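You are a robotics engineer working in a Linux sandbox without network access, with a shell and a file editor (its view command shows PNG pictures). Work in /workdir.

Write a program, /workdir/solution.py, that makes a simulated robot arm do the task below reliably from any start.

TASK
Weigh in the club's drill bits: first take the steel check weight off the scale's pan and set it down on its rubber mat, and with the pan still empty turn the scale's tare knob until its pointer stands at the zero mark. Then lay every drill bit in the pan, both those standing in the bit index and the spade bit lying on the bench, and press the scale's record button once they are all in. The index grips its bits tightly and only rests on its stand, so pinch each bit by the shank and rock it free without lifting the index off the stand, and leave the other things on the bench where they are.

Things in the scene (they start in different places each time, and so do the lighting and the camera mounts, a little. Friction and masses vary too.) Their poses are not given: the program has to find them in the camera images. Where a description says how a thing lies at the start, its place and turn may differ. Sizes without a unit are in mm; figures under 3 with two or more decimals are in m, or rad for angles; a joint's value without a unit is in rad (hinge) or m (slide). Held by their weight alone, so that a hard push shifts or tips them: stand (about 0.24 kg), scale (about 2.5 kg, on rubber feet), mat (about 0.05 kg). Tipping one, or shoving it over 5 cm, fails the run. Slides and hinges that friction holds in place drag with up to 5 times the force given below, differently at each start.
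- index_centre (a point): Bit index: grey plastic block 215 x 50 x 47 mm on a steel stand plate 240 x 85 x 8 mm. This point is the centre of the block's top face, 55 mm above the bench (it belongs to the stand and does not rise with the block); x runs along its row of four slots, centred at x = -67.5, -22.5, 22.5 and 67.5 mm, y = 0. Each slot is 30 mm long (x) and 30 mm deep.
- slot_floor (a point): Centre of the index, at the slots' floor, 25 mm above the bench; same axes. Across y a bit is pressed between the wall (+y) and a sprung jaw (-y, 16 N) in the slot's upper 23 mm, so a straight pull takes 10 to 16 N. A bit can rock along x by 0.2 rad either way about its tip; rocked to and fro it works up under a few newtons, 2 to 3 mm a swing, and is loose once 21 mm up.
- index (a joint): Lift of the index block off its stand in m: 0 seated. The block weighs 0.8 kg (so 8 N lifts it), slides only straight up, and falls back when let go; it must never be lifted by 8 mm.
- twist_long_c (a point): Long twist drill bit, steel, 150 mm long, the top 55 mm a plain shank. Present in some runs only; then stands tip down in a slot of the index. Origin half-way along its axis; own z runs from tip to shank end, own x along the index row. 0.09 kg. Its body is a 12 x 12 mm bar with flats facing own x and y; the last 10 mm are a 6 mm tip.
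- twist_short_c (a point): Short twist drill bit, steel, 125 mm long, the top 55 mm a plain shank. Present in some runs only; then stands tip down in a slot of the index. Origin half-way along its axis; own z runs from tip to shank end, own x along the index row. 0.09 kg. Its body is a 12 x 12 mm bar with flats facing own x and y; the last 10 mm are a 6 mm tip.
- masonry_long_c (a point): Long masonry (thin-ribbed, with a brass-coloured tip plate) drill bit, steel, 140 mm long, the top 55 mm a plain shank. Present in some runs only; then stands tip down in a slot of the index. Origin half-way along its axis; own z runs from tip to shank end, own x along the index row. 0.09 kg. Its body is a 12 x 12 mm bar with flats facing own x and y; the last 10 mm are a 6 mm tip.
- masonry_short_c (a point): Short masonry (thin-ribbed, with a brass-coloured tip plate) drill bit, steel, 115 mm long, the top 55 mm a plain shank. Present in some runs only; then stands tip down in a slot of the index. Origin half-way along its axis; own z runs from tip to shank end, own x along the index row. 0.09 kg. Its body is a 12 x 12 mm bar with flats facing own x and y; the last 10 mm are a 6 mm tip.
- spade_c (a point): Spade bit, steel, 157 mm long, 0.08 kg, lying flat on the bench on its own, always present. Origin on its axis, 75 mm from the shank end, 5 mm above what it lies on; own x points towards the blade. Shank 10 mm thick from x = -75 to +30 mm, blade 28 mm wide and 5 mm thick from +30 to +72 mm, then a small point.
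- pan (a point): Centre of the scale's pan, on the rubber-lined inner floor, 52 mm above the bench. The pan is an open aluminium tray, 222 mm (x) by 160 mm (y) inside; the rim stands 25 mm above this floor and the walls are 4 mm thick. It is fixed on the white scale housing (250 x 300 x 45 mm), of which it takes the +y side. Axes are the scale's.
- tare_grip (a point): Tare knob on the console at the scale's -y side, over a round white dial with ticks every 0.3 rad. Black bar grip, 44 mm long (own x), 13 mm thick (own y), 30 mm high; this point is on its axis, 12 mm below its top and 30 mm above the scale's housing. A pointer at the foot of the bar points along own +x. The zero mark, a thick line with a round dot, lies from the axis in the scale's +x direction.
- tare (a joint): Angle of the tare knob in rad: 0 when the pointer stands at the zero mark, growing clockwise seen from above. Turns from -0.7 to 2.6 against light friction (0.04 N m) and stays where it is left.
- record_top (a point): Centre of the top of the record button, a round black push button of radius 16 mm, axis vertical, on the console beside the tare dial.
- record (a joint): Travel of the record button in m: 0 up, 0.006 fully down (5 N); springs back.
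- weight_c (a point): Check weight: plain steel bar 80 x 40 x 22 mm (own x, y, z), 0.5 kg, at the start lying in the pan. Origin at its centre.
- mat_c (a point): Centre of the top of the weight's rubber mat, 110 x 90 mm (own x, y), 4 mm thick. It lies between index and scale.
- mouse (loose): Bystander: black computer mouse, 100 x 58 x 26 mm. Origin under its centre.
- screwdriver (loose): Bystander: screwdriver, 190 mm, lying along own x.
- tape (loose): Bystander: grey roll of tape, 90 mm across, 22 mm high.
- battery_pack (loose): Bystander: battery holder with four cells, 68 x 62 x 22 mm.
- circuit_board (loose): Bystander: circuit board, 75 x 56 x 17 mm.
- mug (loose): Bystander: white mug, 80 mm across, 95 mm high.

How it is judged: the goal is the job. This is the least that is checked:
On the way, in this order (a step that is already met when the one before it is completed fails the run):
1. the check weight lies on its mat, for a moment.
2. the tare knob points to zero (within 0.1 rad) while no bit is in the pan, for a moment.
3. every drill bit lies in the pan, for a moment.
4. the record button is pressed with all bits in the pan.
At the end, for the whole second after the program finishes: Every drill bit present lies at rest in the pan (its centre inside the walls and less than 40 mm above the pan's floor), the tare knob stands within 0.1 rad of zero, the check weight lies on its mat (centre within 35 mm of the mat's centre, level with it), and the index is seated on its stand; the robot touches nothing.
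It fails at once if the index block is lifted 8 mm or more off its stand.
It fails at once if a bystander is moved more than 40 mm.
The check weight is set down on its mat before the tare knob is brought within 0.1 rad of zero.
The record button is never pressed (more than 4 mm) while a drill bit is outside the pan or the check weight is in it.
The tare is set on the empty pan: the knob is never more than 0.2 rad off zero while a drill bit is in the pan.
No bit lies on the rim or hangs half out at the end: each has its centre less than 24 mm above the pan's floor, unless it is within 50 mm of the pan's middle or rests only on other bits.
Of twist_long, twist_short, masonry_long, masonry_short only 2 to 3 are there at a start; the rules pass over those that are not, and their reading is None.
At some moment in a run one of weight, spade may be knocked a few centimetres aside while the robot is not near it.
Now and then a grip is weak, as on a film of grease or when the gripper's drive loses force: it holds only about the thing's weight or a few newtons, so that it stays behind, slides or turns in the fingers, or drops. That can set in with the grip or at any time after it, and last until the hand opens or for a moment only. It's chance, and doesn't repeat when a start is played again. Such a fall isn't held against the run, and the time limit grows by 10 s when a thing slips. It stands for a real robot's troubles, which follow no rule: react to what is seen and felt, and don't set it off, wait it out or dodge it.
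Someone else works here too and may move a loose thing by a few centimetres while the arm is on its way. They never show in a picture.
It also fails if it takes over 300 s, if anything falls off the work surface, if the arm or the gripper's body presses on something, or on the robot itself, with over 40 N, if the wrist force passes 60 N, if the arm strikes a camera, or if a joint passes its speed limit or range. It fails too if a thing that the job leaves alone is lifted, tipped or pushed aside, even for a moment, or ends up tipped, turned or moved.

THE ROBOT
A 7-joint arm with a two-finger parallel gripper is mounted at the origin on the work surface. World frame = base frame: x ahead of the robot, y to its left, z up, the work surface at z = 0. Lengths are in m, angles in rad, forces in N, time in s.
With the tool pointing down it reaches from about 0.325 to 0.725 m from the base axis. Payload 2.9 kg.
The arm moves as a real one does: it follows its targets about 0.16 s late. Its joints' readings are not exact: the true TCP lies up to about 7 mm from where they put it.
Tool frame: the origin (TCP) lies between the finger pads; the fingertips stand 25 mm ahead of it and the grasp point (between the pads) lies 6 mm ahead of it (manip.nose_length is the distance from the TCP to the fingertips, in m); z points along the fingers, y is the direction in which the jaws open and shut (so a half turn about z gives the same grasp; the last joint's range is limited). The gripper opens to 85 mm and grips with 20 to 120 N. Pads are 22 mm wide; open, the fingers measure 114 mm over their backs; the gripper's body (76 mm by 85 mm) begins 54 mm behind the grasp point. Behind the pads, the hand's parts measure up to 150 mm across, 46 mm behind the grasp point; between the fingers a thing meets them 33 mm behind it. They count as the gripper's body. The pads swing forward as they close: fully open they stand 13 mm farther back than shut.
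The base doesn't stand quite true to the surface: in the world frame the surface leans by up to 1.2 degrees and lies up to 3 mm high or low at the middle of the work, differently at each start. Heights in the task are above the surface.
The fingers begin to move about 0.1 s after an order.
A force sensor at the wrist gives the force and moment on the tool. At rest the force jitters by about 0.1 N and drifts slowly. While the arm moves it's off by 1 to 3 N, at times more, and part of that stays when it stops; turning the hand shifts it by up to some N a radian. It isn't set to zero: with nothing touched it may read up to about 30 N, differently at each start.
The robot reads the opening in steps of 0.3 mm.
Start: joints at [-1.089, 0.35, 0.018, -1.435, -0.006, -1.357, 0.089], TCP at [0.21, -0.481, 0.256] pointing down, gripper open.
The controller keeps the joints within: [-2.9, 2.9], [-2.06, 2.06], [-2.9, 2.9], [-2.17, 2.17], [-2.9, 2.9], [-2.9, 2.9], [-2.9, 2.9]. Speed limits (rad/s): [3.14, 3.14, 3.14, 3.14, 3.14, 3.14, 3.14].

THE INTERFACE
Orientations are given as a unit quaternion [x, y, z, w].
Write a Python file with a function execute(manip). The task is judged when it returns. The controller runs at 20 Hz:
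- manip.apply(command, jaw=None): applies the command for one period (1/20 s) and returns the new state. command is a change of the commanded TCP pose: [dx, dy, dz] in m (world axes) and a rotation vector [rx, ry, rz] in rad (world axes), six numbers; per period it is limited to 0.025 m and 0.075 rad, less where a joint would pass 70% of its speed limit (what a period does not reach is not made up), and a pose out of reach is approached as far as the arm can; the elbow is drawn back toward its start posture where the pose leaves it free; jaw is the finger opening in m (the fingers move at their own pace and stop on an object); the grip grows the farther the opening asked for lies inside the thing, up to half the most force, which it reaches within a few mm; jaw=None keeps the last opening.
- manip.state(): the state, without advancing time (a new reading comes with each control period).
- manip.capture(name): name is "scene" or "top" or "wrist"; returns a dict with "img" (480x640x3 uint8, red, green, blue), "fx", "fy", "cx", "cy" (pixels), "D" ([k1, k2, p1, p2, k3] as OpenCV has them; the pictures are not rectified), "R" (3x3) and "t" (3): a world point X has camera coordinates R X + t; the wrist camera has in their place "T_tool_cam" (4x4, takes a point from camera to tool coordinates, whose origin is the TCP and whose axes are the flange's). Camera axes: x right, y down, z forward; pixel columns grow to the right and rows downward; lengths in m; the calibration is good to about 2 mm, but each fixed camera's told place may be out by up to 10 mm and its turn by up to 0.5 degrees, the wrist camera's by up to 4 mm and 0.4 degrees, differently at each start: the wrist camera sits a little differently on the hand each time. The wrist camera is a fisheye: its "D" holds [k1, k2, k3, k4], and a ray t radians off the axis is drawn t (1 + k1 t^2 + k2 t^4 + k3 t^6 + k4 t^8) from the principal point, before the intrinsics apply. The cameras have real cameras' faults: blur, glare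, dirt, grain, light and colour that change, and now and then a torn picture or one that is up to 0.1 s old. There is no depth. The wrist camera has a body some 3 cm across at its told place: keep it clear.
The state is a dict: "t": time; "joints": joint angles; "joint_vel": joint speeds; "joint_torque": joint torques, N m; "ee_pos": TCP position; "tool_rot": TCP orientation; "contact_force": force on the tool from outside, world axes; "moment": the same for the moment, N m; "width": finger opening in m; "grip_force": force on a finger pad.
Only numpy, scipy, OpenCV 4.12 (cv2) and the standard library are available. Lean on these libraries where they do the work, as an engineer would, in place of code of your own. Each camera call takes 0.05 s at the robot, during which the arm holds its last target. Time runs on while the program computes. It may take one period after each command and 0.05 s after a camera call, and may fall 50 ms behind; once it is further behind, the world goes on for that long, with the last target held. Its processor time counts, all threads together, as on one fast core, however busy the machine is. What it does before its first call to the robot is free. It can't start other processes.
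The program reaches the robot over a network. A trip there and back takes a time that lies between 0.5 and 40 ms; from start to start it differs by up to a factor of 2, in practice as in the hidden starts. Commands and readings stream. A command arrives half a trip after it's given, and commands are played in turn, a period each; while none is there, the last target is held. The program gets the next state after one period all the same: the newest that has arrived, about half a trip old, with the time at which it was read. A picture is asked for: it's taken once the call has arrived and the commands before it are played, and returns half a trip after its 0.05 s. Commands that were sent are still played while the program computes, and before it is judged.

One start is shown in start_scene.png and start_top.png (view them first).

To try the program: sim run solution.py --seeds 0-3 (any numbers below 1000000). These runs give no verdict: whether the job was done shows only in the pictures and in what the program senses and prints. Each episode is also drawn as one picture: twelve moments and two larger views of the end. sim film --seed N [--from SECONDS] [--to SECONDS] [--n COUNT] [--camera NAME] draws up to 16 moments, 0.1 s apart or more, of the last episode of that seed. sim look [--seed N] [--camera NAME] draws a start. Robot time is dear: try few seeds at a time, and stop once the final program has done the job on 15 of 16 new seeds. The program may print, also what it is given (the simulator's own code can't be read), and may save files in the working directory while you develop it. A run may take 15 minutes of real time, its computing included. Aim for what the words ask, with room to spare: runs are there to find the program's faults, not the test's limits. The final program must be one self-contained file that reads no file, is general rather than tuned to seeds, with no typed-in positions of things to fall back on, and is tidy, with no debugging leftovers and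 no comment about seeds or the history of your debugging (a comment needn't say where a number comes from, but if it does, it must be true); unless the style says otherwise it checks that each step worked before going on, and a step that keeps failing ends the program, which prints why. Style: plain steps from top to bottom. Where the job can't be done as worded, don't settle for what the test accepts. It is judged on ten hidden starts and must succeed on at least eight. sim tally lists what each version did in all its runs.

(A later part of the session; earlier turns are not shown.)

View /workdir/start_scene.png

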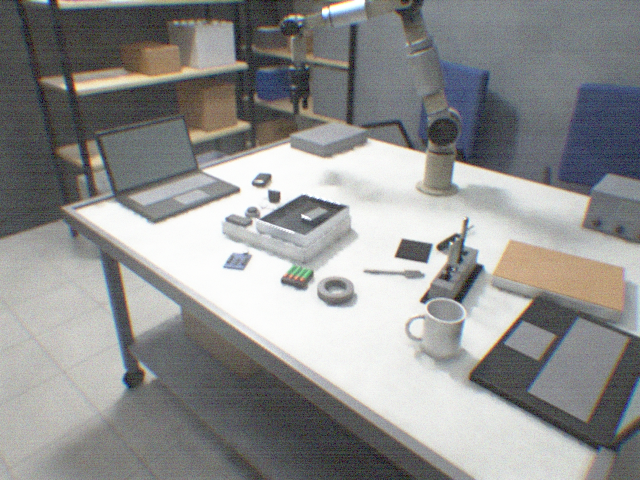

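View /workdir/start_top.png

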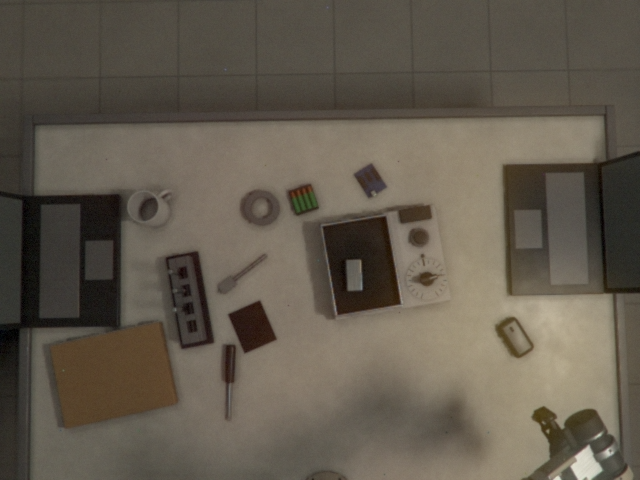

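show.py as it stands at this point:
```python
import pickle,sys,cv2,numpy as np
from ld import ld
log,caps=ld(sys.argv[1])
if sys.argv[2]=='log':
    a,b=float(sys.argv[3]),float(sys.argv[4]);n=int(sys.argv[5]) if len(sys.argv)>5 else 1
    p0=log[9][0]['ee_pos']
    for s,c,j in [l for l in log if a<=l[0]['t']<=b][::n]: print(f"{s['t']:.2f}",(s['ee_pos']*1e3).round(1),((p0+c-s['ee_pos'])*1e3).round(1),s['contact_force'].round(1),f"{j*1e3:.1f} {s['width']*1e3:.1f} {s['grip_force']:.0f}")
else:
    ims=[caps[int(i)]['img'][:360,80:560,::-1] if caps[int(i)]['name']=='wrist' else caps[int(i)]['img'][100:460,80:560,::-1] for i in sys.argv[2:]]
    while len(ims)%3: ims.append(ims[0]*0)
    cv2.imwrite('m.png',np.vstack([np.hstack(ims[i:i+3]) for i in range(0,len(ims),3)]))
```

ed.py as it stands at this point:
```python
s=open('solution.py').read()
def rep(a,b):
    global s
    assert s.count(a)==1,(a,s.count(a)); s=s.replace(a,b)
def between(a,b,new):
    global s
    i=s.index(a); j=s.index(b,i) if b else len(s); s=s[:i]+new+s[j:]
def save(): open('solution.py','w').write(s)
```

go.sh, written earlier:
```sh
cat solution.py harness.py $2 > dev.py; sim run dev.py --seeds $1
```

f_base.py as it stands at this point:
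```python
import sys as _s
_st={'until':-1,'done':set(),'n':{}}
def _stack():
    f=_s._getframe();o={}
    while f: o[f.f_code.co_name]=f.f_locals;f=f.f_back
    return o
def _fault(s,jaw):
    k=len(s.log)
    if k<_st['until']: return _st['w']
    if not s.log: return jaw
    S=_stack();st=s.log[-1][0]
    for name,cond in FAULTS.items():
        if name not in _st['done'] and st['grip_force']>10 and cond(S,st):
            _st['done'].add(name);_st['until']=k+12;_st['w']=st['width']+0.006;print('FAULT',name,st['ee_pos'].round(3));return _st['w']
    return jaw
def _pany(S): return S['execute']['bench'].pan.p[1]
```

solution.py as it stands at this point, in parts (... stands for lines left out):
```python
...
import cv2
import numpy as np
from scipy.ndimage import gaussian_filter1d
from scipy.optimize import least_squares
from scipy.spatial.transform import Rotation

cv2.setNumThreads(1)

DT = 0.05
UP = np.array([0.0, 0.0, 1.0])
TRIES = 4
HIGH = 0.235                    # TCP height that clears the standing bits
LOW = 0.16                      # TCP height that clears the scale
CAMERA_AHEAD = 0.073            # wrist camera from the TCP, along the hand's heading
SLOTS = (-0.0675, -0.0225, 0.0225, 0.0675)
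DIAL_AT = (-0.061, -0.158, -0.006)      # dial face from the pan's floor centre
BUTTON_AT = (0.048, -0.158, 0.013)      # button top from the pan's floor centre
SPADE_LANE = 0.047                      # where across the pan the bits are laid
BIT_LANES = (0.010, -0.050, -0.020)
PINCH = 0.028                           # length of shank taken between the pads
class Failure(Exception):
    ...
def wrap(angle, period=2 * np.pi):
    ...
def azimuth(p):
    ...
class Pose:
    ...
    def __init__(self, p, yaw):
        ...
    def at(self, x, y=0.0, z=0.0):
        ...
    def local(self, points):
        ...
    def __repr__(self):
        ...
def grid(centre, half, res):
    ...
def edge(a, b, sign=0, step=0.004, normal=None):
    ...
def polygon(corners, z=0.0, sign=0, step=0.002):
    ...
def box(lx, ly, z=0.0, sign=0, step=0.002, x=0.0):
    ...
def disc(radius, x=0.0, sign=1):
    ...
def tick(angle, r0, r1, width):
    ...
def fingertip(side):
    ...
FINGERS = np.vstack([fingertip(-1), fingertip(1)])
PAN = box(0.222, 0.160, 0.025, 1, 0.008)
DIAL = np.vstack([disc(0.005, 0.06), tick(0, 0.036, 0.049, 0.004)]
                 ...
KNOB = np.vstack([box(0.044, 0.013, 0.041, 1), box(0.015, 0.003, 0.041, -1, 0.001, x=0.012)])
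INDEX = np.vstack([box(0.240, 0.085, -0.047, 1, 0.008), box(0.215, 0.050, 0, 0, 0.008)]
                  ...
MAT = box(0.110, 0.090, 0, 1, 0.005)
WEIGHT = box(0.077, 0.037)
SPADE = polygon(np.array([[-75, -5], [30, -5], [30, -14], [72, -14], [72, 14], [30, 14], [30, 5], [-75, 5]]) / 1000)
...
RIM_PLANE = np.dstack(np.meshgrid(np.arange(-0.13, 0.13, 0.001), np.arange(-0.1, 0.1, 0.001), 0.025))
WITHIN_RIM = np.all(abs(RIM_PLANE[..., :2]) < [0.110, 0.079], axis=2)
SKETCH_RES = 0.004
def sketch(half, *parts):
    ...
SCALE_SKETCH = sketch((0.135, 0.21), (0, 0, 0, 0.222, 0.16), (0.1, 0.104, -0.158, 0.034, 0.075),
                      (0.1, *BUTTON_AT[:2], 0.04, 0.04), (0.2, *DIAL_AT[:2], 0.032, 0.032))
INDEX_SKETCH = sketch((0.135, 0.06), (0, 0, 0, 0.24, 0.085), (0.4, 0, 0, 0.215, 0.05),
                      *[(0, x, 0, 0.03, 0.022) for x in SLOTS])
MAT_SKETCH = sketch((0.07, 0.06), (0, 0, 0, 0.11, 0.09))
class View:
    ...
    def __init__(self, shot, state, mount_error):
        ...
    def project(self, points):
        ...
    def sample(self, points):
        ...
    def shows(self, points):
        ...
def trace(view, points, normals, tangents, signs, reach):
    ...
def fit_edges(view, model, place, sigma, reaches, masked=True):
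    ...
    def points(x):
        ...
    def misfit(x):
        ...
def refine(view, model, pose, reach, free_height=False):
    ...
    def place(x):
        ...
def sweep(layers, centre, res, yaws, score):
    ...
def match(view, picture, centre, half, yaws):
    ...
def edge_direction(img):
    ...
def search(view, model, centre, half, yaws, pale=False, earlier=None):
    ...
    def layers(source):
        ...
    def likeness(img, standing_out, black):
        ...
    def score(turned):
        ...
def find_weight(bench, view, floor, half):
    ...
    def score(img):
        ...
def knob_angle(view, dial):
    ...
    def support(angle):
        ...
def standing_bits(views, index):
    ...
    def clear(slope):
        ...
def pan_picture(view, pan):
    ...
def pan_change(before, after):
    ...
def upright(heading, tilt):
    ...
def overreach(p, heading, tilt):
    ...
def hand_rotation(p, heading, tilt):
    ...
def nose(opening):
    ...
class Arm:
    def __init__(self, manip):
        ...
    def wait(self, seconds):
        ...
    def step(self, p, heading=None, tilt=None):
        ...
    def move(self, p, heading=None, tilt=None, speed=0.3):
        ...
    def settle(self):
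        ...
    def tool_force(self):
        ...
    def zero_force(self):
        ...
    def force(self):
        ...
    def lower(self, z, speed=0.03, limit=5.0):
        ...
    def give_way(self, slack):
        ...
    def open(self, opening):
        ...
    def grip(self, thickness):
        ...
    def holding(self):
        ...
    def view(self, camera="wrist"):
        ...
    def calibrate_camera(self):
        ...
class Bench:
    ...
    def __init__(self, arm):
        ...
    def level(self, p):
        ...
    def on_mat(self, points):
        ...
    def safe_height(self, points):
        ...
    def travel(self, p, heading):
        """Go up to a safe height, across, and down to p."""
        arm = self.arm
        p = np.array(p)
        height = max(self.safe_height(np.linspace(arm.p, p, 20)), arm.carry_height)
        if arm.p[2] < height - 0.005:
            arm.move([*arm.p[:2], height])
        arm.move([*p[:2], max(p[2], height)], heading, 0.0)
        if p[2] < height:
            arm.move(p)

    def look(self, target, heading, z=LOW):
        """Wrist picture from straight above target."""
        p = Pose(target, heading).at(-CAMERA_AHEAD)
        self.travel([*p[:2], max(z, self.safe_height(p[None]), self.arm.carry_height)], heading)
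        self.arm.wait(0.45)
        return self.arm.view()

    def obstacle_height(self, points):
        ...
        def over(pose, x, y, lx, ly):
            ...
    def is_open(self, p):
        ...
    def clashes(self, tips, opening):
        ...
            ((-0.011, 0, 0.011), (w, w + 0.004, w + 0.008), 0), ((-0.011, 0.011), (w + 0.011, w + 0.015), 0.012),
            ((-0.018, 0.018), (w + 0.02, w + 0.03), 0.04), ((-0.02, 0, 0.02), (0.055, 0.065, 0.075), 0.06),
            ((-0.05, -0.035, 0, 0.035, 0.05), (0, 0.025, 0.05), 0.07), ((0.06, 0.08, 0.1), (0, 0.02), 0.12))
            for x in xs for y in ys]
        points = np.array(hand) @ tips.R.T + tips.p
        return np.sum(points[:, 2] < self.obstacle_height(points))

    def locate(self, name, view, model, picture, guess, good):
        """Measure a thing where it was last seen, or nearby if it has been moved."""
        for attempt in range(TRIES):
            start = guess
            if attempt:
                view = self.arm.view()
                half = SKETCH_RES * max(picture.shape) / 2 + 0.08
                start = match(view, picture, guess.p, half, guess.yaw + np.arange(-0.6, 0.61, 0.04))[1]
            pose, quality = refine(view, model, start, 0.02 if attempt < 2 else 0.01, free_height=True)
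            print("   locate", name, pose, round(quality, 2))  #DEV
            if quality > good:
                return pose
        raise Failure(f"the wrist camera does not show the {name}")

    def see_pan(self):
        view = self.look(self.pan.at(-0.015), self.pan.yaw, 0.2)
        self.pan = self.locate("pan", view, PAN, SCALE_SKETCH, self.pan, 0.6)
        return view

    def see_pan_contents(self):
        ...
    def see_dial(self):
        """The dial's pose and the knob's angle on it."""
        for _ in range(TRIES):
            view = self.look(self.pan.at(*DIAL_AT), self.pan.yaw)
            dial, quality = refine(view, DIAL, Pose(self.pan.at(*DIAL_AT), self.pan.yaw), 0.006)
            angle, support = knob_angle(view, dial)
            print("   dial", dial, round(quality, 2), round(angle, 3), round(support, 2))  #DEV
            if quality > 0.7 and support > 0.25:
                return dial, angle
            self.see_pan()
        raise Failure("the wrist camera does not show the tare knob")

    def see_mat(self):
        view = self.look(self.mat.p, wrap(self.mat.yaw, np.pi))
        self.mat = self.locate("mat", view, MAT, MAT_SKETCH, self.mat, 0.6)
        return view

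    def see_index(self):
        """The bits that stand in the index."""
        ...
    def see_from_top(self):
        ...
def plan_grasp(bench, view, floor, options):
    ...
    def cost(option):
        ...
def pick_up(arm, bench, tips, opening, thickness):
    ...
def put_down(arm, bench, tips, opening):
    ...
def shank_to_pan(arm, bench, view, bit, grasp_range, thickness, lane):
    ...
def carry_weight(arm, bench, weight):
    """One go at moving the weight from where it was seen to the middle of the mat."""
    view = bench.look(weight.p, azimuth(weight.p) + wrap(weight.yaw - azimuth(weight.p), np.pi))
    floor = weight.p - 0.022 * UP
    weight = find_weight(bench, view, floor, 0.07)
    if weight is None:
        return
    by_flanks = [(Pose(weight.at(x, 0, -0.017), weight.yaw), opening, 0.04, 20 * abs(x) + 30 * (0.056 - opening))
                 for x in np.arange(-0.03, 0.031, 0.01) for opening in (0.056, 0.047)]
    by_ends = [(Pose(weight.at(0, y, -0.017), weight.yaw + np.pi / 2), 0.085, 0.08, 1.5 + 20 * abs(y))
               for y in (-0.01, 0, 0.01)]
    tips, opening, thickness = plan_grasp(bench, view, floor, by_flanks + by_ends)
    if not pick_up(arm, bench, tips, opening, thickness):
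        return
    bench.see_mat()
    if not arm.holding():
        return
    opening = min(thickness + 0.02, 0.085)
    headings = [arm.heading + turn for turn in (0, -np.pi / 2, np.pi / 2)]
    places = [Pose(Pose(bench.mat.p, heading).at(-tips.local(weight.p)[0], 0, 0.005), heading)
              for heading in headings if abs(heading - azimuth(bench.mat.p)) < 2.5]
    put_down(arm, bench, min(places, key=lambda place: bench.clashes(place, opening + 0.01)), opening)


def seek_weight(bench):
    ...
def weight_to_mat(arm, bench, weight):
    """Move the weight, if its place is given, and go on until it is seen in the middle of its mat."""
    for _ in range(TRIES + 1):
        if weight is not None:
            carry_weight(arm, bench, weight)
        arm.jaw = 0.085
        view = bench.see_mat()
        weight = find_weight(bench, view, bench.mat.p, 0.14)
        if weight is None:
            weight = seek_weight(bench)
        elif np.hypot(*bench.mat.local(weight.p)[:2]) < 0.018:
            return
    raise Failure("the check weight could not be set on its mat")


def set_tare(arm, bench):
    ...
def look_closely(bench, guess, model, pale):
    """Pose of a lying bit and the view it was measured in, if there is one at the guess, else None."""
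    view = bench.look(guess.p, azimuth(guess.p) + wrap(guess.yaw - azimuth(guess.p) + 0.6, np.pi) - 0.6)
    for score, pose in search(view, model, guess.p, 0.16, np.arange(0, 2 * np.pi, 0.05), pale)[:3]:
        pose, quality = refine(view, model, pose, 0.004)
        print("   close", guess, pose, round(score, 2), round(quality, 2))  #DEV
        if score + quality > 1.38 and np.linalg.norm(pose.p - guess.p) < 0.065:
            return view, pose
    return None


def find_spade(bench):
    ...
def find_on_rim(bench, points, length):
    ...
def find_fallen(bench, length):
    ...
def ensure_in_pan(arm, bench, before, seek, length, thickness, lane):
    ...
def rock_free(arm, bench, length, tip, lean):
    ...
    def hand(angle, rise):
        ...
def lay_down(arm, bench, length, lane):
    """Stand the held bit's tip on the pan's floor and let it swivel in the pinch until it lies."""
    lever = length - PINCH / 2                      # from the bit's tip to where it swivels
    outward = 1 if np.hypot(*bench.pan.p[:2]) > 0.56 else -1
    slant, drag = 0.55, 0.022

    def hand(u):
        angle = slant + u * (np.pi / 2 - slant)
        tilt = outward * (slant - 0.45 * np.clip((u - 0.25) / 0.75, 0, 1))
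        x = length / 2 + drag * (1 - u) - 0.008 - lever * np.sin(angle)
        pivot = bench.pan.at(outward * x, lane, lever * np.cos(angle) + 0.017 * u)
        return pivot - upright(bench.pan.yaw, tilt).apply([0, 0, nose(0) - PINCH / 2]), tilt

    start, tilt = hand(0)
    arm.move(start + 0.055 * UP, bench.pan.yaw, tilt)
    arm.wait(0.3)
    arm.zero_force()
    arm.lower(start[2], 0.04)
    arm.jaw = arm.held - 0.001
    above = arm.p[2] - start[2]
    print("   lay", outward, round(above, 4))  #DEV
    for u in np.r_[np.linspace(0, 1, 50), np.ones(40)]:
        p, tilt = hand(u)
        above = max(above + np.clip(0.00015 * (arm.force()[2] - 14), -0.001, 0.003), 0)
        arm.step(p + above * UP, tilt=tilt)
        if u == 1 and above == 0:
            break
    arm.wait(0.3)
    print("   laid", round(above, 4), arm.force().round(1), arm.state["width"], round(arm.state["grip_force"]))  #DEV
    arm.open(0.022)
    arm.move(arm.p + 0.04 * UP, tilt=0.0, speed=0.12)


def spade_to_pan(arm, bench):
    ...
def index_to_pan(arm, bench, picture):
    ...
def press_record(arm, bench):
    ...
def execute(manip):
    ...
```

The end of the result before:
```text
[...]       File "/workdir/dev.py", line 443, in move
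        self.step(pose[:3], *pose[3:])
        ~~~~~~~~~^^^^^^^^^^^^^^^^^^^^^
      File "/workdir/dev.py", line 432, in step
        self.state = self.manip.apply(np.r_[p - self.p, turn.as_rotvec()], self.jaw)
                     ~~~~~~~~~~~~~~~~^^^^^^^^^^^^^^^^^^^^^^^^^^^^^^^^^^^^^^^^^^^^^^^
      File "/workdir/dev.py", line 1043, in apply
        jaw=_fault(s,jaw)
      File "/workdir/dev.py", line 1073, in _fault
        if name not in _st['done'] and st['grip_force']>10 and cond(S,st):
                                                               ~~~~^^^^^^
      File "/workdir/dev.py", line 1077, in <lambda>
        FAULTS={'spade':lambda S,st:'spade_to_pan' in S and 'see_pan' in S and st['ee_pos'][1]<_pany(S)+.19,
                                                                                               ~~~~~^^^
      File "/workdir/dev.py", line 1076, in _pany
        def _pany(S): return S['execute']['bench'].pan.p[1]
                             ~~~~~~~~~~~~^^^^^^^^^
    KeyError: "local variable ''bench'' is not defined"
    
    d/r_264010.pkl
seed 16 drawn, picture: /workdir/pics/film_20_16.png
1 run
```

```bash
cd /workdir; grep -c "" solution.py; grep "^def \|^class " solution.py | sort | uniq -d; sed -i "s/S\['execute'\]\['bench'\]/S['see_pan' if 'see_pan' in S else 'see_mat']['self']/" f_base.py fa.py fb.py
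F='slot .*\[0\]\|locate pan.* \(1.0\|0.9.*\)$\|dial\|mount\|coarse'
sh go.sh 15 fa.py | grep -v "$F" | cut -c1-330;  sh go.sh 16 fb.py | grep -v "$F" | cut -c1-330
```

```text
1035
seed 15: ran (14.81 s, 0.21 s of it while the program computed)
  peaks (forces smoothed over 0.04 s; joint_speed as a share of its limit): {'wrist_N': 9.9, 'joint_speed': 0.32}
  printed:
       3.2 c2    weight (0.4944, -0.2145, 0.0735) turned 0.400 0.95
       4.2 c3    weight (0.4945, -0.2144, 0.0735) turned 0.400 0.93
       8.6 c3    pick (0.4939, -0.2149, 0.0565) turned 0.386 0.056 False 0.0
       9.9 c3    grip 0.03857 60.11113107204437 [0.5 2.2 0.2]
      12.0 c3 FAULT weight [ 0.538 -0.066  0.165]
      13.0 c4    locate mat (0.6479, 0.0353, 0.0043) turned -0.107 0.02
      13.1 c5    locate mat (0.7306, 0.0022, 0.0030) turned 0.439 0.18
      13.1 c6    locate mat (0.7308, 0.0036, 0.0040) turned 0.454 0.21
      13.2 c7    locate mat (0.7309, 0.0035, 0.0039) turned 0.456 0.21
      13.2 c7 stopped: the wrist camera does not show the mat
    d/r_088052.pkl
seed 15 drawn, picture: /workdir/pics/film_21_15.png
1 run
seed 16: ran (179.1 s, 2.84 s of it while the program computed)
  peaks (forces smoothed over 0.04 s; joint_speed as a share of its limit): {'wrist_N': 56.83, 'joint_speed': 0.42}; upsets: ['mat was moved 20 mm at 5.5 s']
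  printed:
       4.0 c2    weight (0.5500, -0.0369, 0.0828) turned 0.250 0.95
       5.0 c3    weight (0.5513, -0.0351, 0.0828) turned 0.300 0.88
      10.1 c3    pick (0.5485, -0.0339, 0.0658) turned 0.277 0.056 False 0.0
      11.4 c3    grip 0.03857 60.19253611564636 [ 0.7 -1.5 -1. ]
      13.9 c4    locate mat (0.5688, 0.1538, 0.0084) turned 0.427 0.5
      14.0 c5    locate mat (0.6181, 0.1764, 0.0089) turned 0.434 1.0
      18.2 c5    put True 0.0028 0.03857
      20.8 c6    locate mat (0.6177, 0.1774, 0.0091) turned 0.434 1.0
      20.9 c6    weight (0.6203, 0.1763, 0.0311) turned 0.400 0.94
      20.9 c6 the check weight is on its mat
      29.2 c8    grip 0.0116 58.74575436115265 [-2.6 -0.2 -6. ]
      34.2 c9 the tare is at zero
      39.7 c12    close (0.4564, 0.1592, 0.0089) turned 1.020 (0.4568, 0.1620, 0.0089) turned 1.013 0.91 0.84
      45.0 c12    pick (0.4568, 0.1620, 0.0049) turned 1.013 0.026000000000000002 True 0.0001
      46.4 c12    grip 0.00783 58.89160752296448 [-0.3  0.1 -0.8]
      48.2 c12 FAULT spade [0.463 0.138 0.2  ]
      50.4 c14    gain 0.0
      53.9 c16    close (0.5103, 0.0950, 0.0088) turned 0.240 (0.5111, 0.0909, 0.0088) turned 0.262 0.96 0.58
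      57.8 c16    pick (0.5208, 0.0935, 0.0048) turned 0.262 0.026000000000000002 True 0.0009
      59.3 c16    grip 0.00812 58.56883227825165 [-0.3  0.2 -0.9]
      66.4 c17    put True -0.0022 0.00812
      69.0 c18    gain 19.11
      69.0 c18 the spade bit is in the pan
      73.7 c21    locate index (0.5015, 0.3179, 0.0609) turned 0.191 0.78
      73.7 c21    slot -0.0675 [22.554, 0.102, -0.07, -0.0]
      73.7 c21    slot 0.0225 [44.429, 0.129, 0.026, -0.03]
      79.5 c21    grip 0.01015 59.54247772693634 [ 0.  -0.2  1.8]
      92.3 c21    rocked 12.75 0.0261 44 0.01015
      93.1 c21 FAULT slot [0.526 0.321 0.226]
      98.2 c23    gain 0.0
     102.2 c24    guesses [(0.82, (0.5516, 0.4052, 0.0130) turned 3.100), (0.77, (0.5505, 0.4052, 0.0130) turned 0.000), (0.62, (0.5714, -0.0110, 0.0130) turned 0.100), (0.43, (0.6207, 0.1997, 0.0130) turned 0.450), (0.32, (0.5068, 0.4133, 0.0130) turned 2.750), (0.3, (0.5551, 0.1751, 0.0130) turned 1.950)]
     107.6 c25    close (0.5516, 0.4052, 0.0130) turned 3.100 (0.5564, 0.5285, 0.0130) turned 3.144 1.01 0.49
     107.6 c25    close (0.5516, 0.4052, 0.0130) turned 3.100 (0.5564, 0.5285, 0.0130) turned 0.002 1.0 0.5
     107.6 c25    close (0.5516, 0.4052, 0.0130) turned 3.100 (0.5622, 0.4258, 0.0130) turned 0.051 0.92 0.7
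     113.5 c25    pick (0.5472, 0.4251, 0.0080) turned 0.051 0.028 True -0.0041
     115.0 c25    grip 0.01015 59.45396661758423 [ 0.2 -0.  -1.1]
     124.1 c26    put True -0.0017 0.01015
     126.7 c27    gain 6.86
     131.4 c30    locate index (0.4942, 0.3155, 0.0603) turned 0.188 0.79
     131.4 c30    slot -0.0675 [23.963, 0.106, -0.07, -0.0]
     136.1 c30    grip 0.01102 59.37526345252991 [-0.6  1.7  2.1]
     148.9 c30    rocked 12.75 0.0272 46 0.01102
     154.2 c31 FAULT over [ 0.611 -0.092  0.227]
     155.8 c31    lay 1 0.0
     158.6 c31    laid 0 [-13.1   4.9  42.9] 0.00986 21
     160.8 c32    gain 11.08
     165.5 c35    locate index (0.4956, 0.3128, 0.0602) turned 0.167 0.82
     165.6 c35 the index is empty and its bits are in the pan
     173.7 c37    press True 0.0036
     174.7 c37 the record button has been pressed
     177.4 c38    locate mat (0.6179, 0.1768, 0.0090) turned 0.437 1.0
     177.4 c38    weight (0.6205, 0.1758, 0.0310) turned 0.400 0.95
     177.4 c38 the check weight is still on its mat: done
    d/r_264010.pkl
seed 16 drawn, picture: /workdir/pics/film_22_16.png
1 run
```

```bash
cd /workdir; python3 show.py d/r_264010.pkl 16 24 25 27 31 32; cp m.png p2.png; python3 show.py d/r_088052.pkl 1 3 4; python3 show.py d/r_264010.pkl log 157.6 159.2 2
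```

View /workdir/m.png

View /workdir/p2.png

```text
157.61 [548.  -99.8 121.8] [-3.3 -1.5 -9.1] [5.7 1.8 4.1] 10.0 10.1 0
157.71 [ 545.8 -100.1  117.8] [-3.  -1.4 -9.2] [5.3 2.5 3.4] 10.0 10.1 0
157.81 [ 543.8 -100.3  113.8] [-2.7 -1.4 -9.3] [6.  0.8 3.8] 10.0 10.1 0
157.91 [ 542.1 -100.6  109.6] [-2.3 -1.3 -9.4] [5.  1.5 3.1] 10.0 10.1 0
158.01 [ 540.5 -100.8  105.4] [-2.  -1.3 -9.5] [4.6 1.1 3.3] 10.0 10.1 0
158.11 [ 539.  -101.2  101.2] [-1.6 -1.  -9.6] [5.6 1.4 3.7] 10.0 10.1 0
158.21 [ 538.4 -101.8   97.6] [ -1.8  -0.5 -10.2] [ 4.3  3.5 13.2] 10.0 10.1 5
158.31 [ 539.1 -101.6   96.9] [ -2.9  -0.8 -11.7] [-1.5  4.2 31.8] 10.0 10.1 14
158.41 [ 539.5 -101.4   96.5] [ -3.3  -1.  -11.3] [-5.9  6.  41.9] 10.0 10.1 19
158.51 [ 539.7 -101.4   96.4] [ -3.4  -0.9 -11.2] [-6.6  7.  43.9] 10.0 9.9 20
158.61 [ 539.7 -101.4   96.4] [ -3.5  -1.  -11.2] [-6.2  6.5 44.1] 22.0 9.9 20
158.71 [539.5 -99.3  96.3] [ -3.3  -3.  -11.1] [-8.4  9.4 50. ] 22.0 14.8 24
158.81 [539.3 -96.2  96. ] [-3.  -6.1 -9.9] [-11.6  16.3  57.2] 22.0 21.8 27
158.91 [539.2 -95.9  96.2] [-3.  -6.5 -3.7] [-8.9 10.6 46.9] 22.0 22.0 22
159.01 [539.2 -95.6  97. ] [-2.9 -6.8  5.5] [ 4.5  5.2 12.4] 22.0 22.0 5
159.11 [536.4 -97.1 100.7] [-0.1 -5.2 12.5] [4.3 1.6 2. ] 22.0 22.0 0
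```

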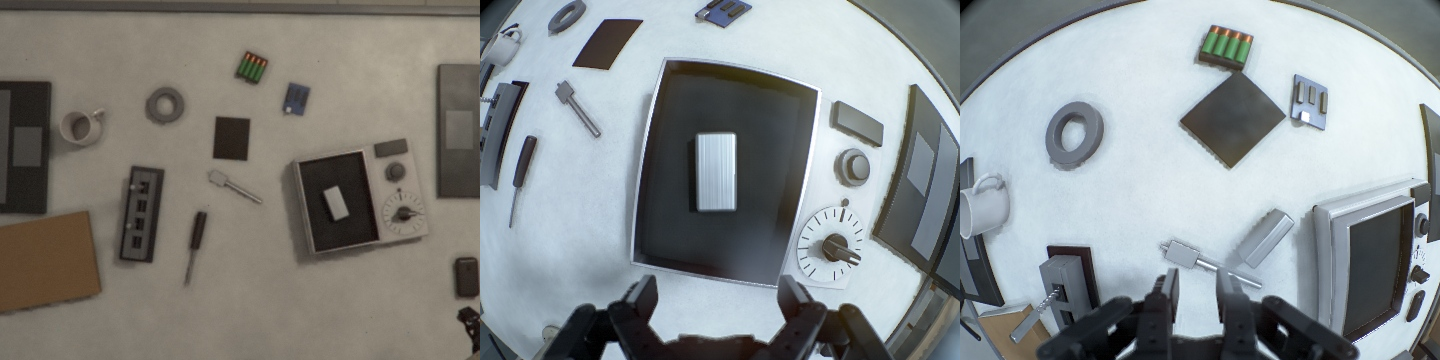

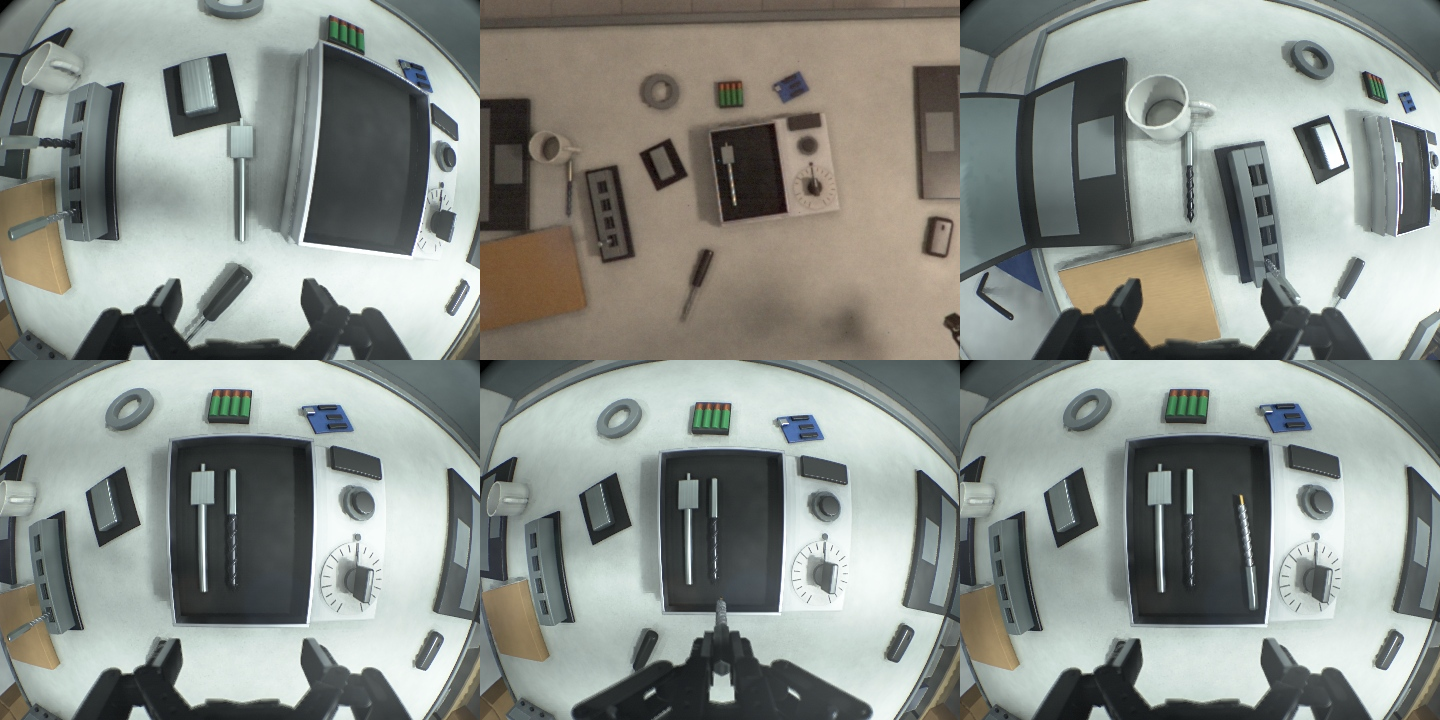

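```bash
cd /workdir; python3 - <<'E'
import ed
from ed import *
between('    def locate(','    def see_pan(','''    def locate(self, name, view, model, picture, guess, good):
        """Measure a thing where it was last seen or, as it may have been moved, around there."""
        for attempt in range(TRIES):
            half = SKETCH_RES * max(picture.shape) / 2 + 0.07 + 0.04 * attempt
            turns = np.linspace(-1, 1, 41) * (1.6 if attempt else 0.5)
            starts = (guess, match(view, picture, guess.p, half, guess.yaw + turns)[1])
            pose, quality = max((refine(view, model, start, 0.015, free_height=True) for start in starts),
                                key=lambda fit: fit[1])
            print("   locate", name, pose, round(quality, 2))  #DEV
            if quality > good:
                return pose
            view = self.arm.view()
        raise Failure(f"the wrist camera does not show the {name}")

''')
rep("SCALE_SKETCH, self.pan, 0.6)","SCALE_SKETCH, self.pan, 0.65)")
rep("MAT_SKETCH, self.mat, 0.6)","MAT_SKETCH, self.mat, 0.65)")
rep("LOW = 0.16                      # TCP height that clears the scale","LOW = 0.135                     # TCP height that clears the scale")
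rep("view = self.look(self.pan.at(*DIAL_AT), self.pan.yaw)","view = self.look(self.pan.at(*DIAL_AT), self.pan.yaw, 0.16)")
rep("def look(self, target, heading, z=LOW):","def look(self, target, heading, z):")
rep('''    def see_mat(self):
        view = self.look(self.mat.p, wrap(self.mat.yaw, np.pi))''','''    def see_mat(self, z):
        view = self.look(self.mat.p, wrap(self.mat.yaw, np.pi), z)''')
rep('''    bench.see_mat()
    if not''','''    bench.see_mat(LOW)
    if not''')
rep("view = bench.see_mat()","view = bench.see_mat(0.17)")
rep("wrap(weight.yaw - azimuth(weight.p), np.pi))","wrap(weight.yaw - azimuth(weight.p), np.pi), 0.16)")
rep("+ 0.6, np.pi) - 0.6)","+ 0.6, np.pi) - 0.6, 0.16)")
rep('''        if arm.p[2] < height - 0.005:
            arm.move([*arm.p[:2], height])
        arm.move([*p[:2], max(p[2], height)], heading, 0.0)
''','''        if arm.p[2] < height - 0.005:
            arm.move([*arm.p[:2], height])
        arm.move([*p[:2], max(p[2], height)], heading, 0.0)
''')
between('    arm.jaw = arm.held - 0.001','    print("   laid"','''    above = arm.p[2] - start[2]
    print("   lay", outward, round(above, 4))  #DEV
    for u in np.r_[np.sin(np.linspace(0, np.pi / 2, 60)), np.ones(40)]:
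        p, tilt = hand(u)
        above = max(above + np.clip(0.00015 * (arm.force()[2] - 14), -0.001, 0.004), 0)
        arm.step(p + above * UP, tilt=tilt)
        if not arm.holding() or u == 1 and above == 0:
            break
    arm.wait(0.1)
''')
ed.save()
E
cat > run.sh <<'E'
sh go.sh $1 $2 > log_$1.txt
grep -v 'slot .*\[0\]\|locate pan.* \(1.0\|0.9.*\)$\|locate mat.* \(1.0\|0.9.*\)$\|dial .* \(1.0\|0.9.\) \|mount\|coarse\|printed\|drawn\| is on its\|is at zero\|is in the pan\|is empty\|been pressed\|  rim 0 \|put True' log_$1.txt | sed 's/turned //g; s/peaks (.*limit)//; s/  */ /g; s/\([0-9]\.[0-9]\{4\}\)[0-9]*/\1/g' | cut -c1-230
E
sh run.sh 20-23
```

```text
seed 20: ran (150.71 s, 1.88 s of it while the program computed)
 : {'wrist_N': 17.74, 'joint_speed': 0.41}; upsets: ['mat was moved 26 mm at 11.5 s']
 3.6 c2 weight (0.4777, -0.1045, 0.0800) 3.100 0.91
 4.7 c3 weight (0.4785, -0.1059, 0.0800) 0.000 0.85
 8.8 c3 pick (0.4786, -0.1040, 0.0630) -0.027 0.056 False 0.0
 10.2 c3 grip 0.0385 60.2658 [-0.8 -2.1 -1.6]
 19.3 c5 weight (0.6523, 0.1331, 0.0286) 3.050 0.96
 28.5 c7 grip 0.0116 58.5738 [-4.9 1.4 -3.5]
 39.7 c11 close (0.4485, 0.1767, 0.0078) 1.860 (0.4458, 0.1808, 0.0078) 1.860 0.99 0.83
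 48.2 c11 pick (0.4458, 0.1808, 0.0038) 1.860 0.0260 True -0.0039
 49.7 c11 grip 0.0078 58.9404 [ 0.1 -0. -0.8]
 60.9 c13 gain 18.62
 66.0 c16 locate index (0.5134, 0.3558, 0.0563) 0.271 0.88
 66.0 c16 slot -0.0225 [22.26, 0.109, -0.024, -0.0]
 66.0 c16 slot 0.0675 [15.126, 0.1, 0.066, -0.0]
 71.1 c16 grip 0.0107 60.1276 [-0.3 1.4 3.7]
 83.9 c16 rocked 12.75 0.0266 45 0.0107
 91.2 c17 lay -1 0.0
 94.3 c17 laid 0 [1.2 0. 3.5] 0.0107 60
 96.8 c18 gain 11.19
 102.0 c21 locate index (0.5069, 0.3521, 0.0554) 0.279 0.8
 102.0 c21 slot 0.0675 [23.32, 0.093, 0.068, -0.0]
 107.0 c21 grip 0.0110 59.7435 [0.3 0.4 1.5]
 118.3 c21 rocked 11.25 0.0254 42 0.0110
 126.4 c22 lay -1 0.0
 129.5 c22 laid 0 [-2.7 -0.4 3.9] 0.0110 61
 132.0 c23 gain 8.33
 137.1 c26 locate index (0.5065, 0.3522, 0.0559) 0.279 0.86
 145.6 c28 press True 0.0017
 149.1 c29 weight (0.6544, 0.1328, 0.0289) 3.050 0.97
 149.1 c29 the check weight is still on its mat: done
 d/r_494694.pkl
seed 21: ran (157.29 s, 1.96 s of it while the program computed)
 : {'wrist_N': 16.75, 'joint_speed': 0.42}; upsets: ['weight knocked at 45.2 s']
 3.5 c2 weight (0.4990, -0.1512, 0.0844) 2.900 0.94
 4.5 c3 weight (0.4974, -0.1503, 0.0844) 2.900 0.94
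 8.2 c3 pick (0.4963, -0.1510, 0.0674) -0.240 0.056 False 0.0
 9.6 c3 grip 0.0385 60.3178 [ 0.1 -1.2 -1.6]
 18.7 c5 weight (0.6210, 0.0506, 0.0312) 0.150 0.94
 26.3 c7 grip 0.0118 58.8106 [-2.1 -0.9 -5. ]
 36.3 c11 close (0.4292, 0.0976, 0.0098) 1.800 (0.4294, 0.1014, 0.0098) 1.794 1.03 0.69
 43.2 c11 pick (0.4294, 0.1014, 0.0058) 1.794 0.0260 True 0.001
 44.7 c11 grip 0.0078 58.7856 [ 0.1 -0.1 -1.2]
 56.0 c13 gain 19.38
 61.3 c16 locate index (0.6141, 0.2557, 0.0603) -0.365 0.84
 61.3 c16 slot -0.0225 [31.782, 0.091, -0.022, -0.0]
 61.4 c16 slot 0.0675 [42.487, 0.119, 0.068, -0.0]
 67.0 c16 grip 0.0107 60.2599 [0.1 0.4 3.8]
 76.7 c16 rocked 9.65 0.0271 43 0.0107
 84.1 c17 lay -1 0.0
 87.2 c17 laid 0 [ 1.8 -0.5 7.5] 0.0107 59
 89.4 c18 gain 7.53
 94.6 c21 locate index (0.6088, 0.2565, 0.0599) -0.368 0.86
 94.6 c21 slot -0.0225 [31.984, 0.092, -0.022, -0.0]
 100.9 c21 grip 0.0104 58.9076 [0.4 0.1 2. ]
 110.0 c21 rocked 9.0 0.0259 31 0.0104
 117.5 c22 lay -1 0.0
 120.7 c22 laid 0 [-2.1 0.8 7.2] 0.0104 58
 122.9 c23 gain 9.5
 128.1 c26 locate index (0.6087, 0.2573, 0.0613) -0.364 0.88
 137.3 c28 press True 0.0037
 140.8 c29 locate mat (0.6193, 0.0502, 0.0092) 0.196 0.84
 140.9 c29 weight (0.6705, 0.0288, 0.0312) 0.050 0.81
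 141.9 c30 weight (0.6716, 0.0270, 0.0312) 0.150 0.86
 145.4 c30 pick (0.6516, 0.0250, 0.0142) 0.157 0.056 False 0.0
 146.8 c30 grip 0.0388 59.3997 [0.5 0.1 5.3]
 149.2 c31 locate mat (0.6188, 0.0484, 0.0087) 0.191 0.82
 155.7 c32 weight (0.6193, 0.0484, 0.0312) 0.150 0.95
 155.7 c32 the check weight is still on its mat: done
 d/r_300018.pkl
seed 22: ran (162.73 s, 1.93 s of it while the program computed)
 : {'wrist_N': 17.66, 'joint_speed': 0.45}
 3.6 c2 weight (0.4877, -0.1002, 0.0802) 0.350 0.94
 4.7 c3 weight (0.4871, -0.0977, 0.0802) 0.350 0.95
 9.5 c3 pick (0.4871, -0.0987, 0.0632) 0.357 0.056 False 0.0
 10.9 c3 grip 0.0397 17.9783 [-0.2 -0. -1.2]
 13.6 c4 weight (0.8030, -0.1318, 0.0287) 2.800 0.54
 14.9 c5 weight (0.8090, -0.1392, 0.0287) 2.800 0.17
 16.3 c6 weight (0.8022, -0.1295, 0.0291) 2.850 0.51
 18.4 c7 weight (0.4869, -0.0980, 0.0797) 0.350 0.95
 19.5 c8 weight (0.4863, -0.0990, 0.0797) 0.350 0.95
 23.2 c8 pick (0.4862, -0.0995, 0.0627) 0.363 0.056 False 0.0
 24.5 c8 grip 0.0385 60.1881 [-0.1 0.7 5.1]
 33.5 c10 weight (0.7019, 0.0011, 0.0285) 0.050 0.94
 42.5 c12 grip 0.0116 59.2019 [-3.9 0.4 -2.3]
 53.5 c16 close (0.4418, 0.1062, 0.0075) 1.560 (0.4394, 0.1083, 0.0075) 1.594 0.93 0.86
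 61.9 c16 pick (0.4394, 0.1083, 0.0035) 1.594 0.0260 True -0.0011
 63.3 c16 grip 0.0078 59.0086 [-0.2 -0.1 -0.9]
 74.5 c18 gain 19.64
 79.1 c21 locate index (0.6234, 0.1720, 0.0587) 0.010 0.79
 79.1 c21 slot 0.0225 [19.828, 0.084, 0.022, -0.0]
 79.1 c21 slot 0.0675 [30.364, 0.112, 0.072, -0.06]
 84.4 c21 grip 0.0107 59.8896 [-0.7 0. 2.5]
 97.1 c21 rocked 12.65 0.0262 41 0.0107
 104.5 c22 lay -1 0.0
 107.6 c22 laid 0 [-1.9 -0.5 6.9] 0.0107 59
 110.1 c23 gain 11.99
 114.7 c26 locate index (0.6131, 0.1718, 0.0587) 0.003 0.9
 114.8 c26 slot 0.0225 [29.452, 0.089, 0.02, -0.0]
 121.2 c26 grip 0.0104 59.2958 [ 0.3 -0.4 2.7]
 131.8 c26 rocked 10.5 0.025 31 0.0104
 139.5 c27 lay -1 0.0
 142.6 c27 laid 0 [-5. -1. 6.2] 0.0104 58
 145.0 c28 gain 9.49
 149.6 c31 locate index (0.6115, 0.1698, 0.0589) 0.000 0.87
 158.2 c33 press True 0.0051
 161.1 c34 weight (0.7018, 0.0007, 0.0290) 0.050 0.94
 161.1 c34 the check weight is still on its mat: done
 d/r_238581.pkl
seed 23: ran (155.05 s, 2.58 s of it while the program computed)
 : {'wrist_N': 18.83, 'joint_speed': 0.41}; upsets: ['mat was moved 27 mm at 5.7 s', 'spade knocked at 36.3 s']
 3.9 c2 weight (0.5356, -0.0784, 0.0795) 0.000 0.98
 5.0 c3 weight (0.5372, -0.0776, 0.0795) 0.050 0.95
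 9.9 c3 pick (0.5372, -0.0756, 0.0625) 0.031 0.056 False 0.0
 11.3 c3 grip 0.0388 60.3118 [-0. 0.7 -1.4]
 20.6 c5 weight (0.7108, 0.1601, 0.0308) 0.100 0.98
 29.9 c7 grip 0.0116 58.4300 [-1. -1.8 -6.4]
 39.2 c11 close (0.5554, 0.0404, 0.0074) 3.000 (0.4967, 0.1147, 0.0074) 1.343 0.82 0.84
 39.2 c11 close (0.5554, 0.0404, 0.0074) 3.000 (0.5626, 0.0259, 0.0074) 6.174 0.73 0.6
 39.2 c11 close (0.5554, 0.0404, 0.0074) 3.000 (0.5746, 0.0246, 0.0074) 2.997 0.68 0.58
 40.1 c12 close (0.5729, 0.0389, 0.0074) 6.180 (0.4965, 0.1159, 0.0074) 1.362 0.74 0.78
 40.1 c12 close (0.5729, 0.0389, 0.0074) 6.180 (0.5464, 0.0310, 0.0074) 6.166 0.72 0.5
 40.1 c12 close (0.5729, 0.0389, 0.0074) 6.180 (0.5647, 0.0298, 0.0074) 3.027 0.66 0.68
 44.8 c14 close (0.5009, 0.1190, 0.0074) 1.380 (0.5385, 0.0138, 0.0074) 6.169 0.69 0.74
 44.8 c14 close (0.5009, 0.1190, 0.0074) 1.380 (0.4914, 0.1172, 0.0074) 1.376 0.64 0.86
 53.2 c14 pick (0.4914, 0.1172, 0.0034) 1.376 0.0260 True 0.0009
 54.6 c14 grip 0.0078 58.9303 [ 0.1 -0.1 -0.9]
 65.3 c16 gain 19.56
 69.8 c19 locate index (0.4802, 0.2954, 0.0578) 0.331 0.85
 69.8 c19 slot 0.0225 [39.142, 0.106, 0.022, -0.0]
 69.8 c19 slot 0.0675 [30.694, 0.092, 0.068, -0.0]
 75.0 c19 grip 0.0110 59.0994 [-0.2 1.2 1.6]
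 87.8 c19 rocked 12.75 0.0262 33 0.0110
 94.8 c20 lay -1 0.0
 97.8 c20 laid 0 [-3.9 0.5 11.2] 0.0110 61
 100.3 c21 gain 12.05
 104.8 c24 locate index (0.4725, 0.2915, 0.0581) 0.330 0.89
 104.9 c24 slot 0.0675 [29.852, 0.091, 0.068, -0.0]
 109.9 c24 grip 0.0110 59.2003 [0.2 1.3 1.6]
 122.7 c24 rocked 12.75 0.0264 42 0.0110
 130.2 c25 lay -1 0.0
 135.3 c25 laid 0.0038 [-6.2 1.3 12.8] 0.0110 62
 137.7 c26 gain 12.8
 142.2 c29 locate index (0.4716, 0.2908, 0.0583) 0.329 0.91
 149.9 c31 press True 0.0009
 153.4 c32 weight (0.7108, 0.1609, 0.0310) 0.100 0.98
 153.4 c32 the check weight is still on its mat: done
 d/r_601661.pkl
4 run
```

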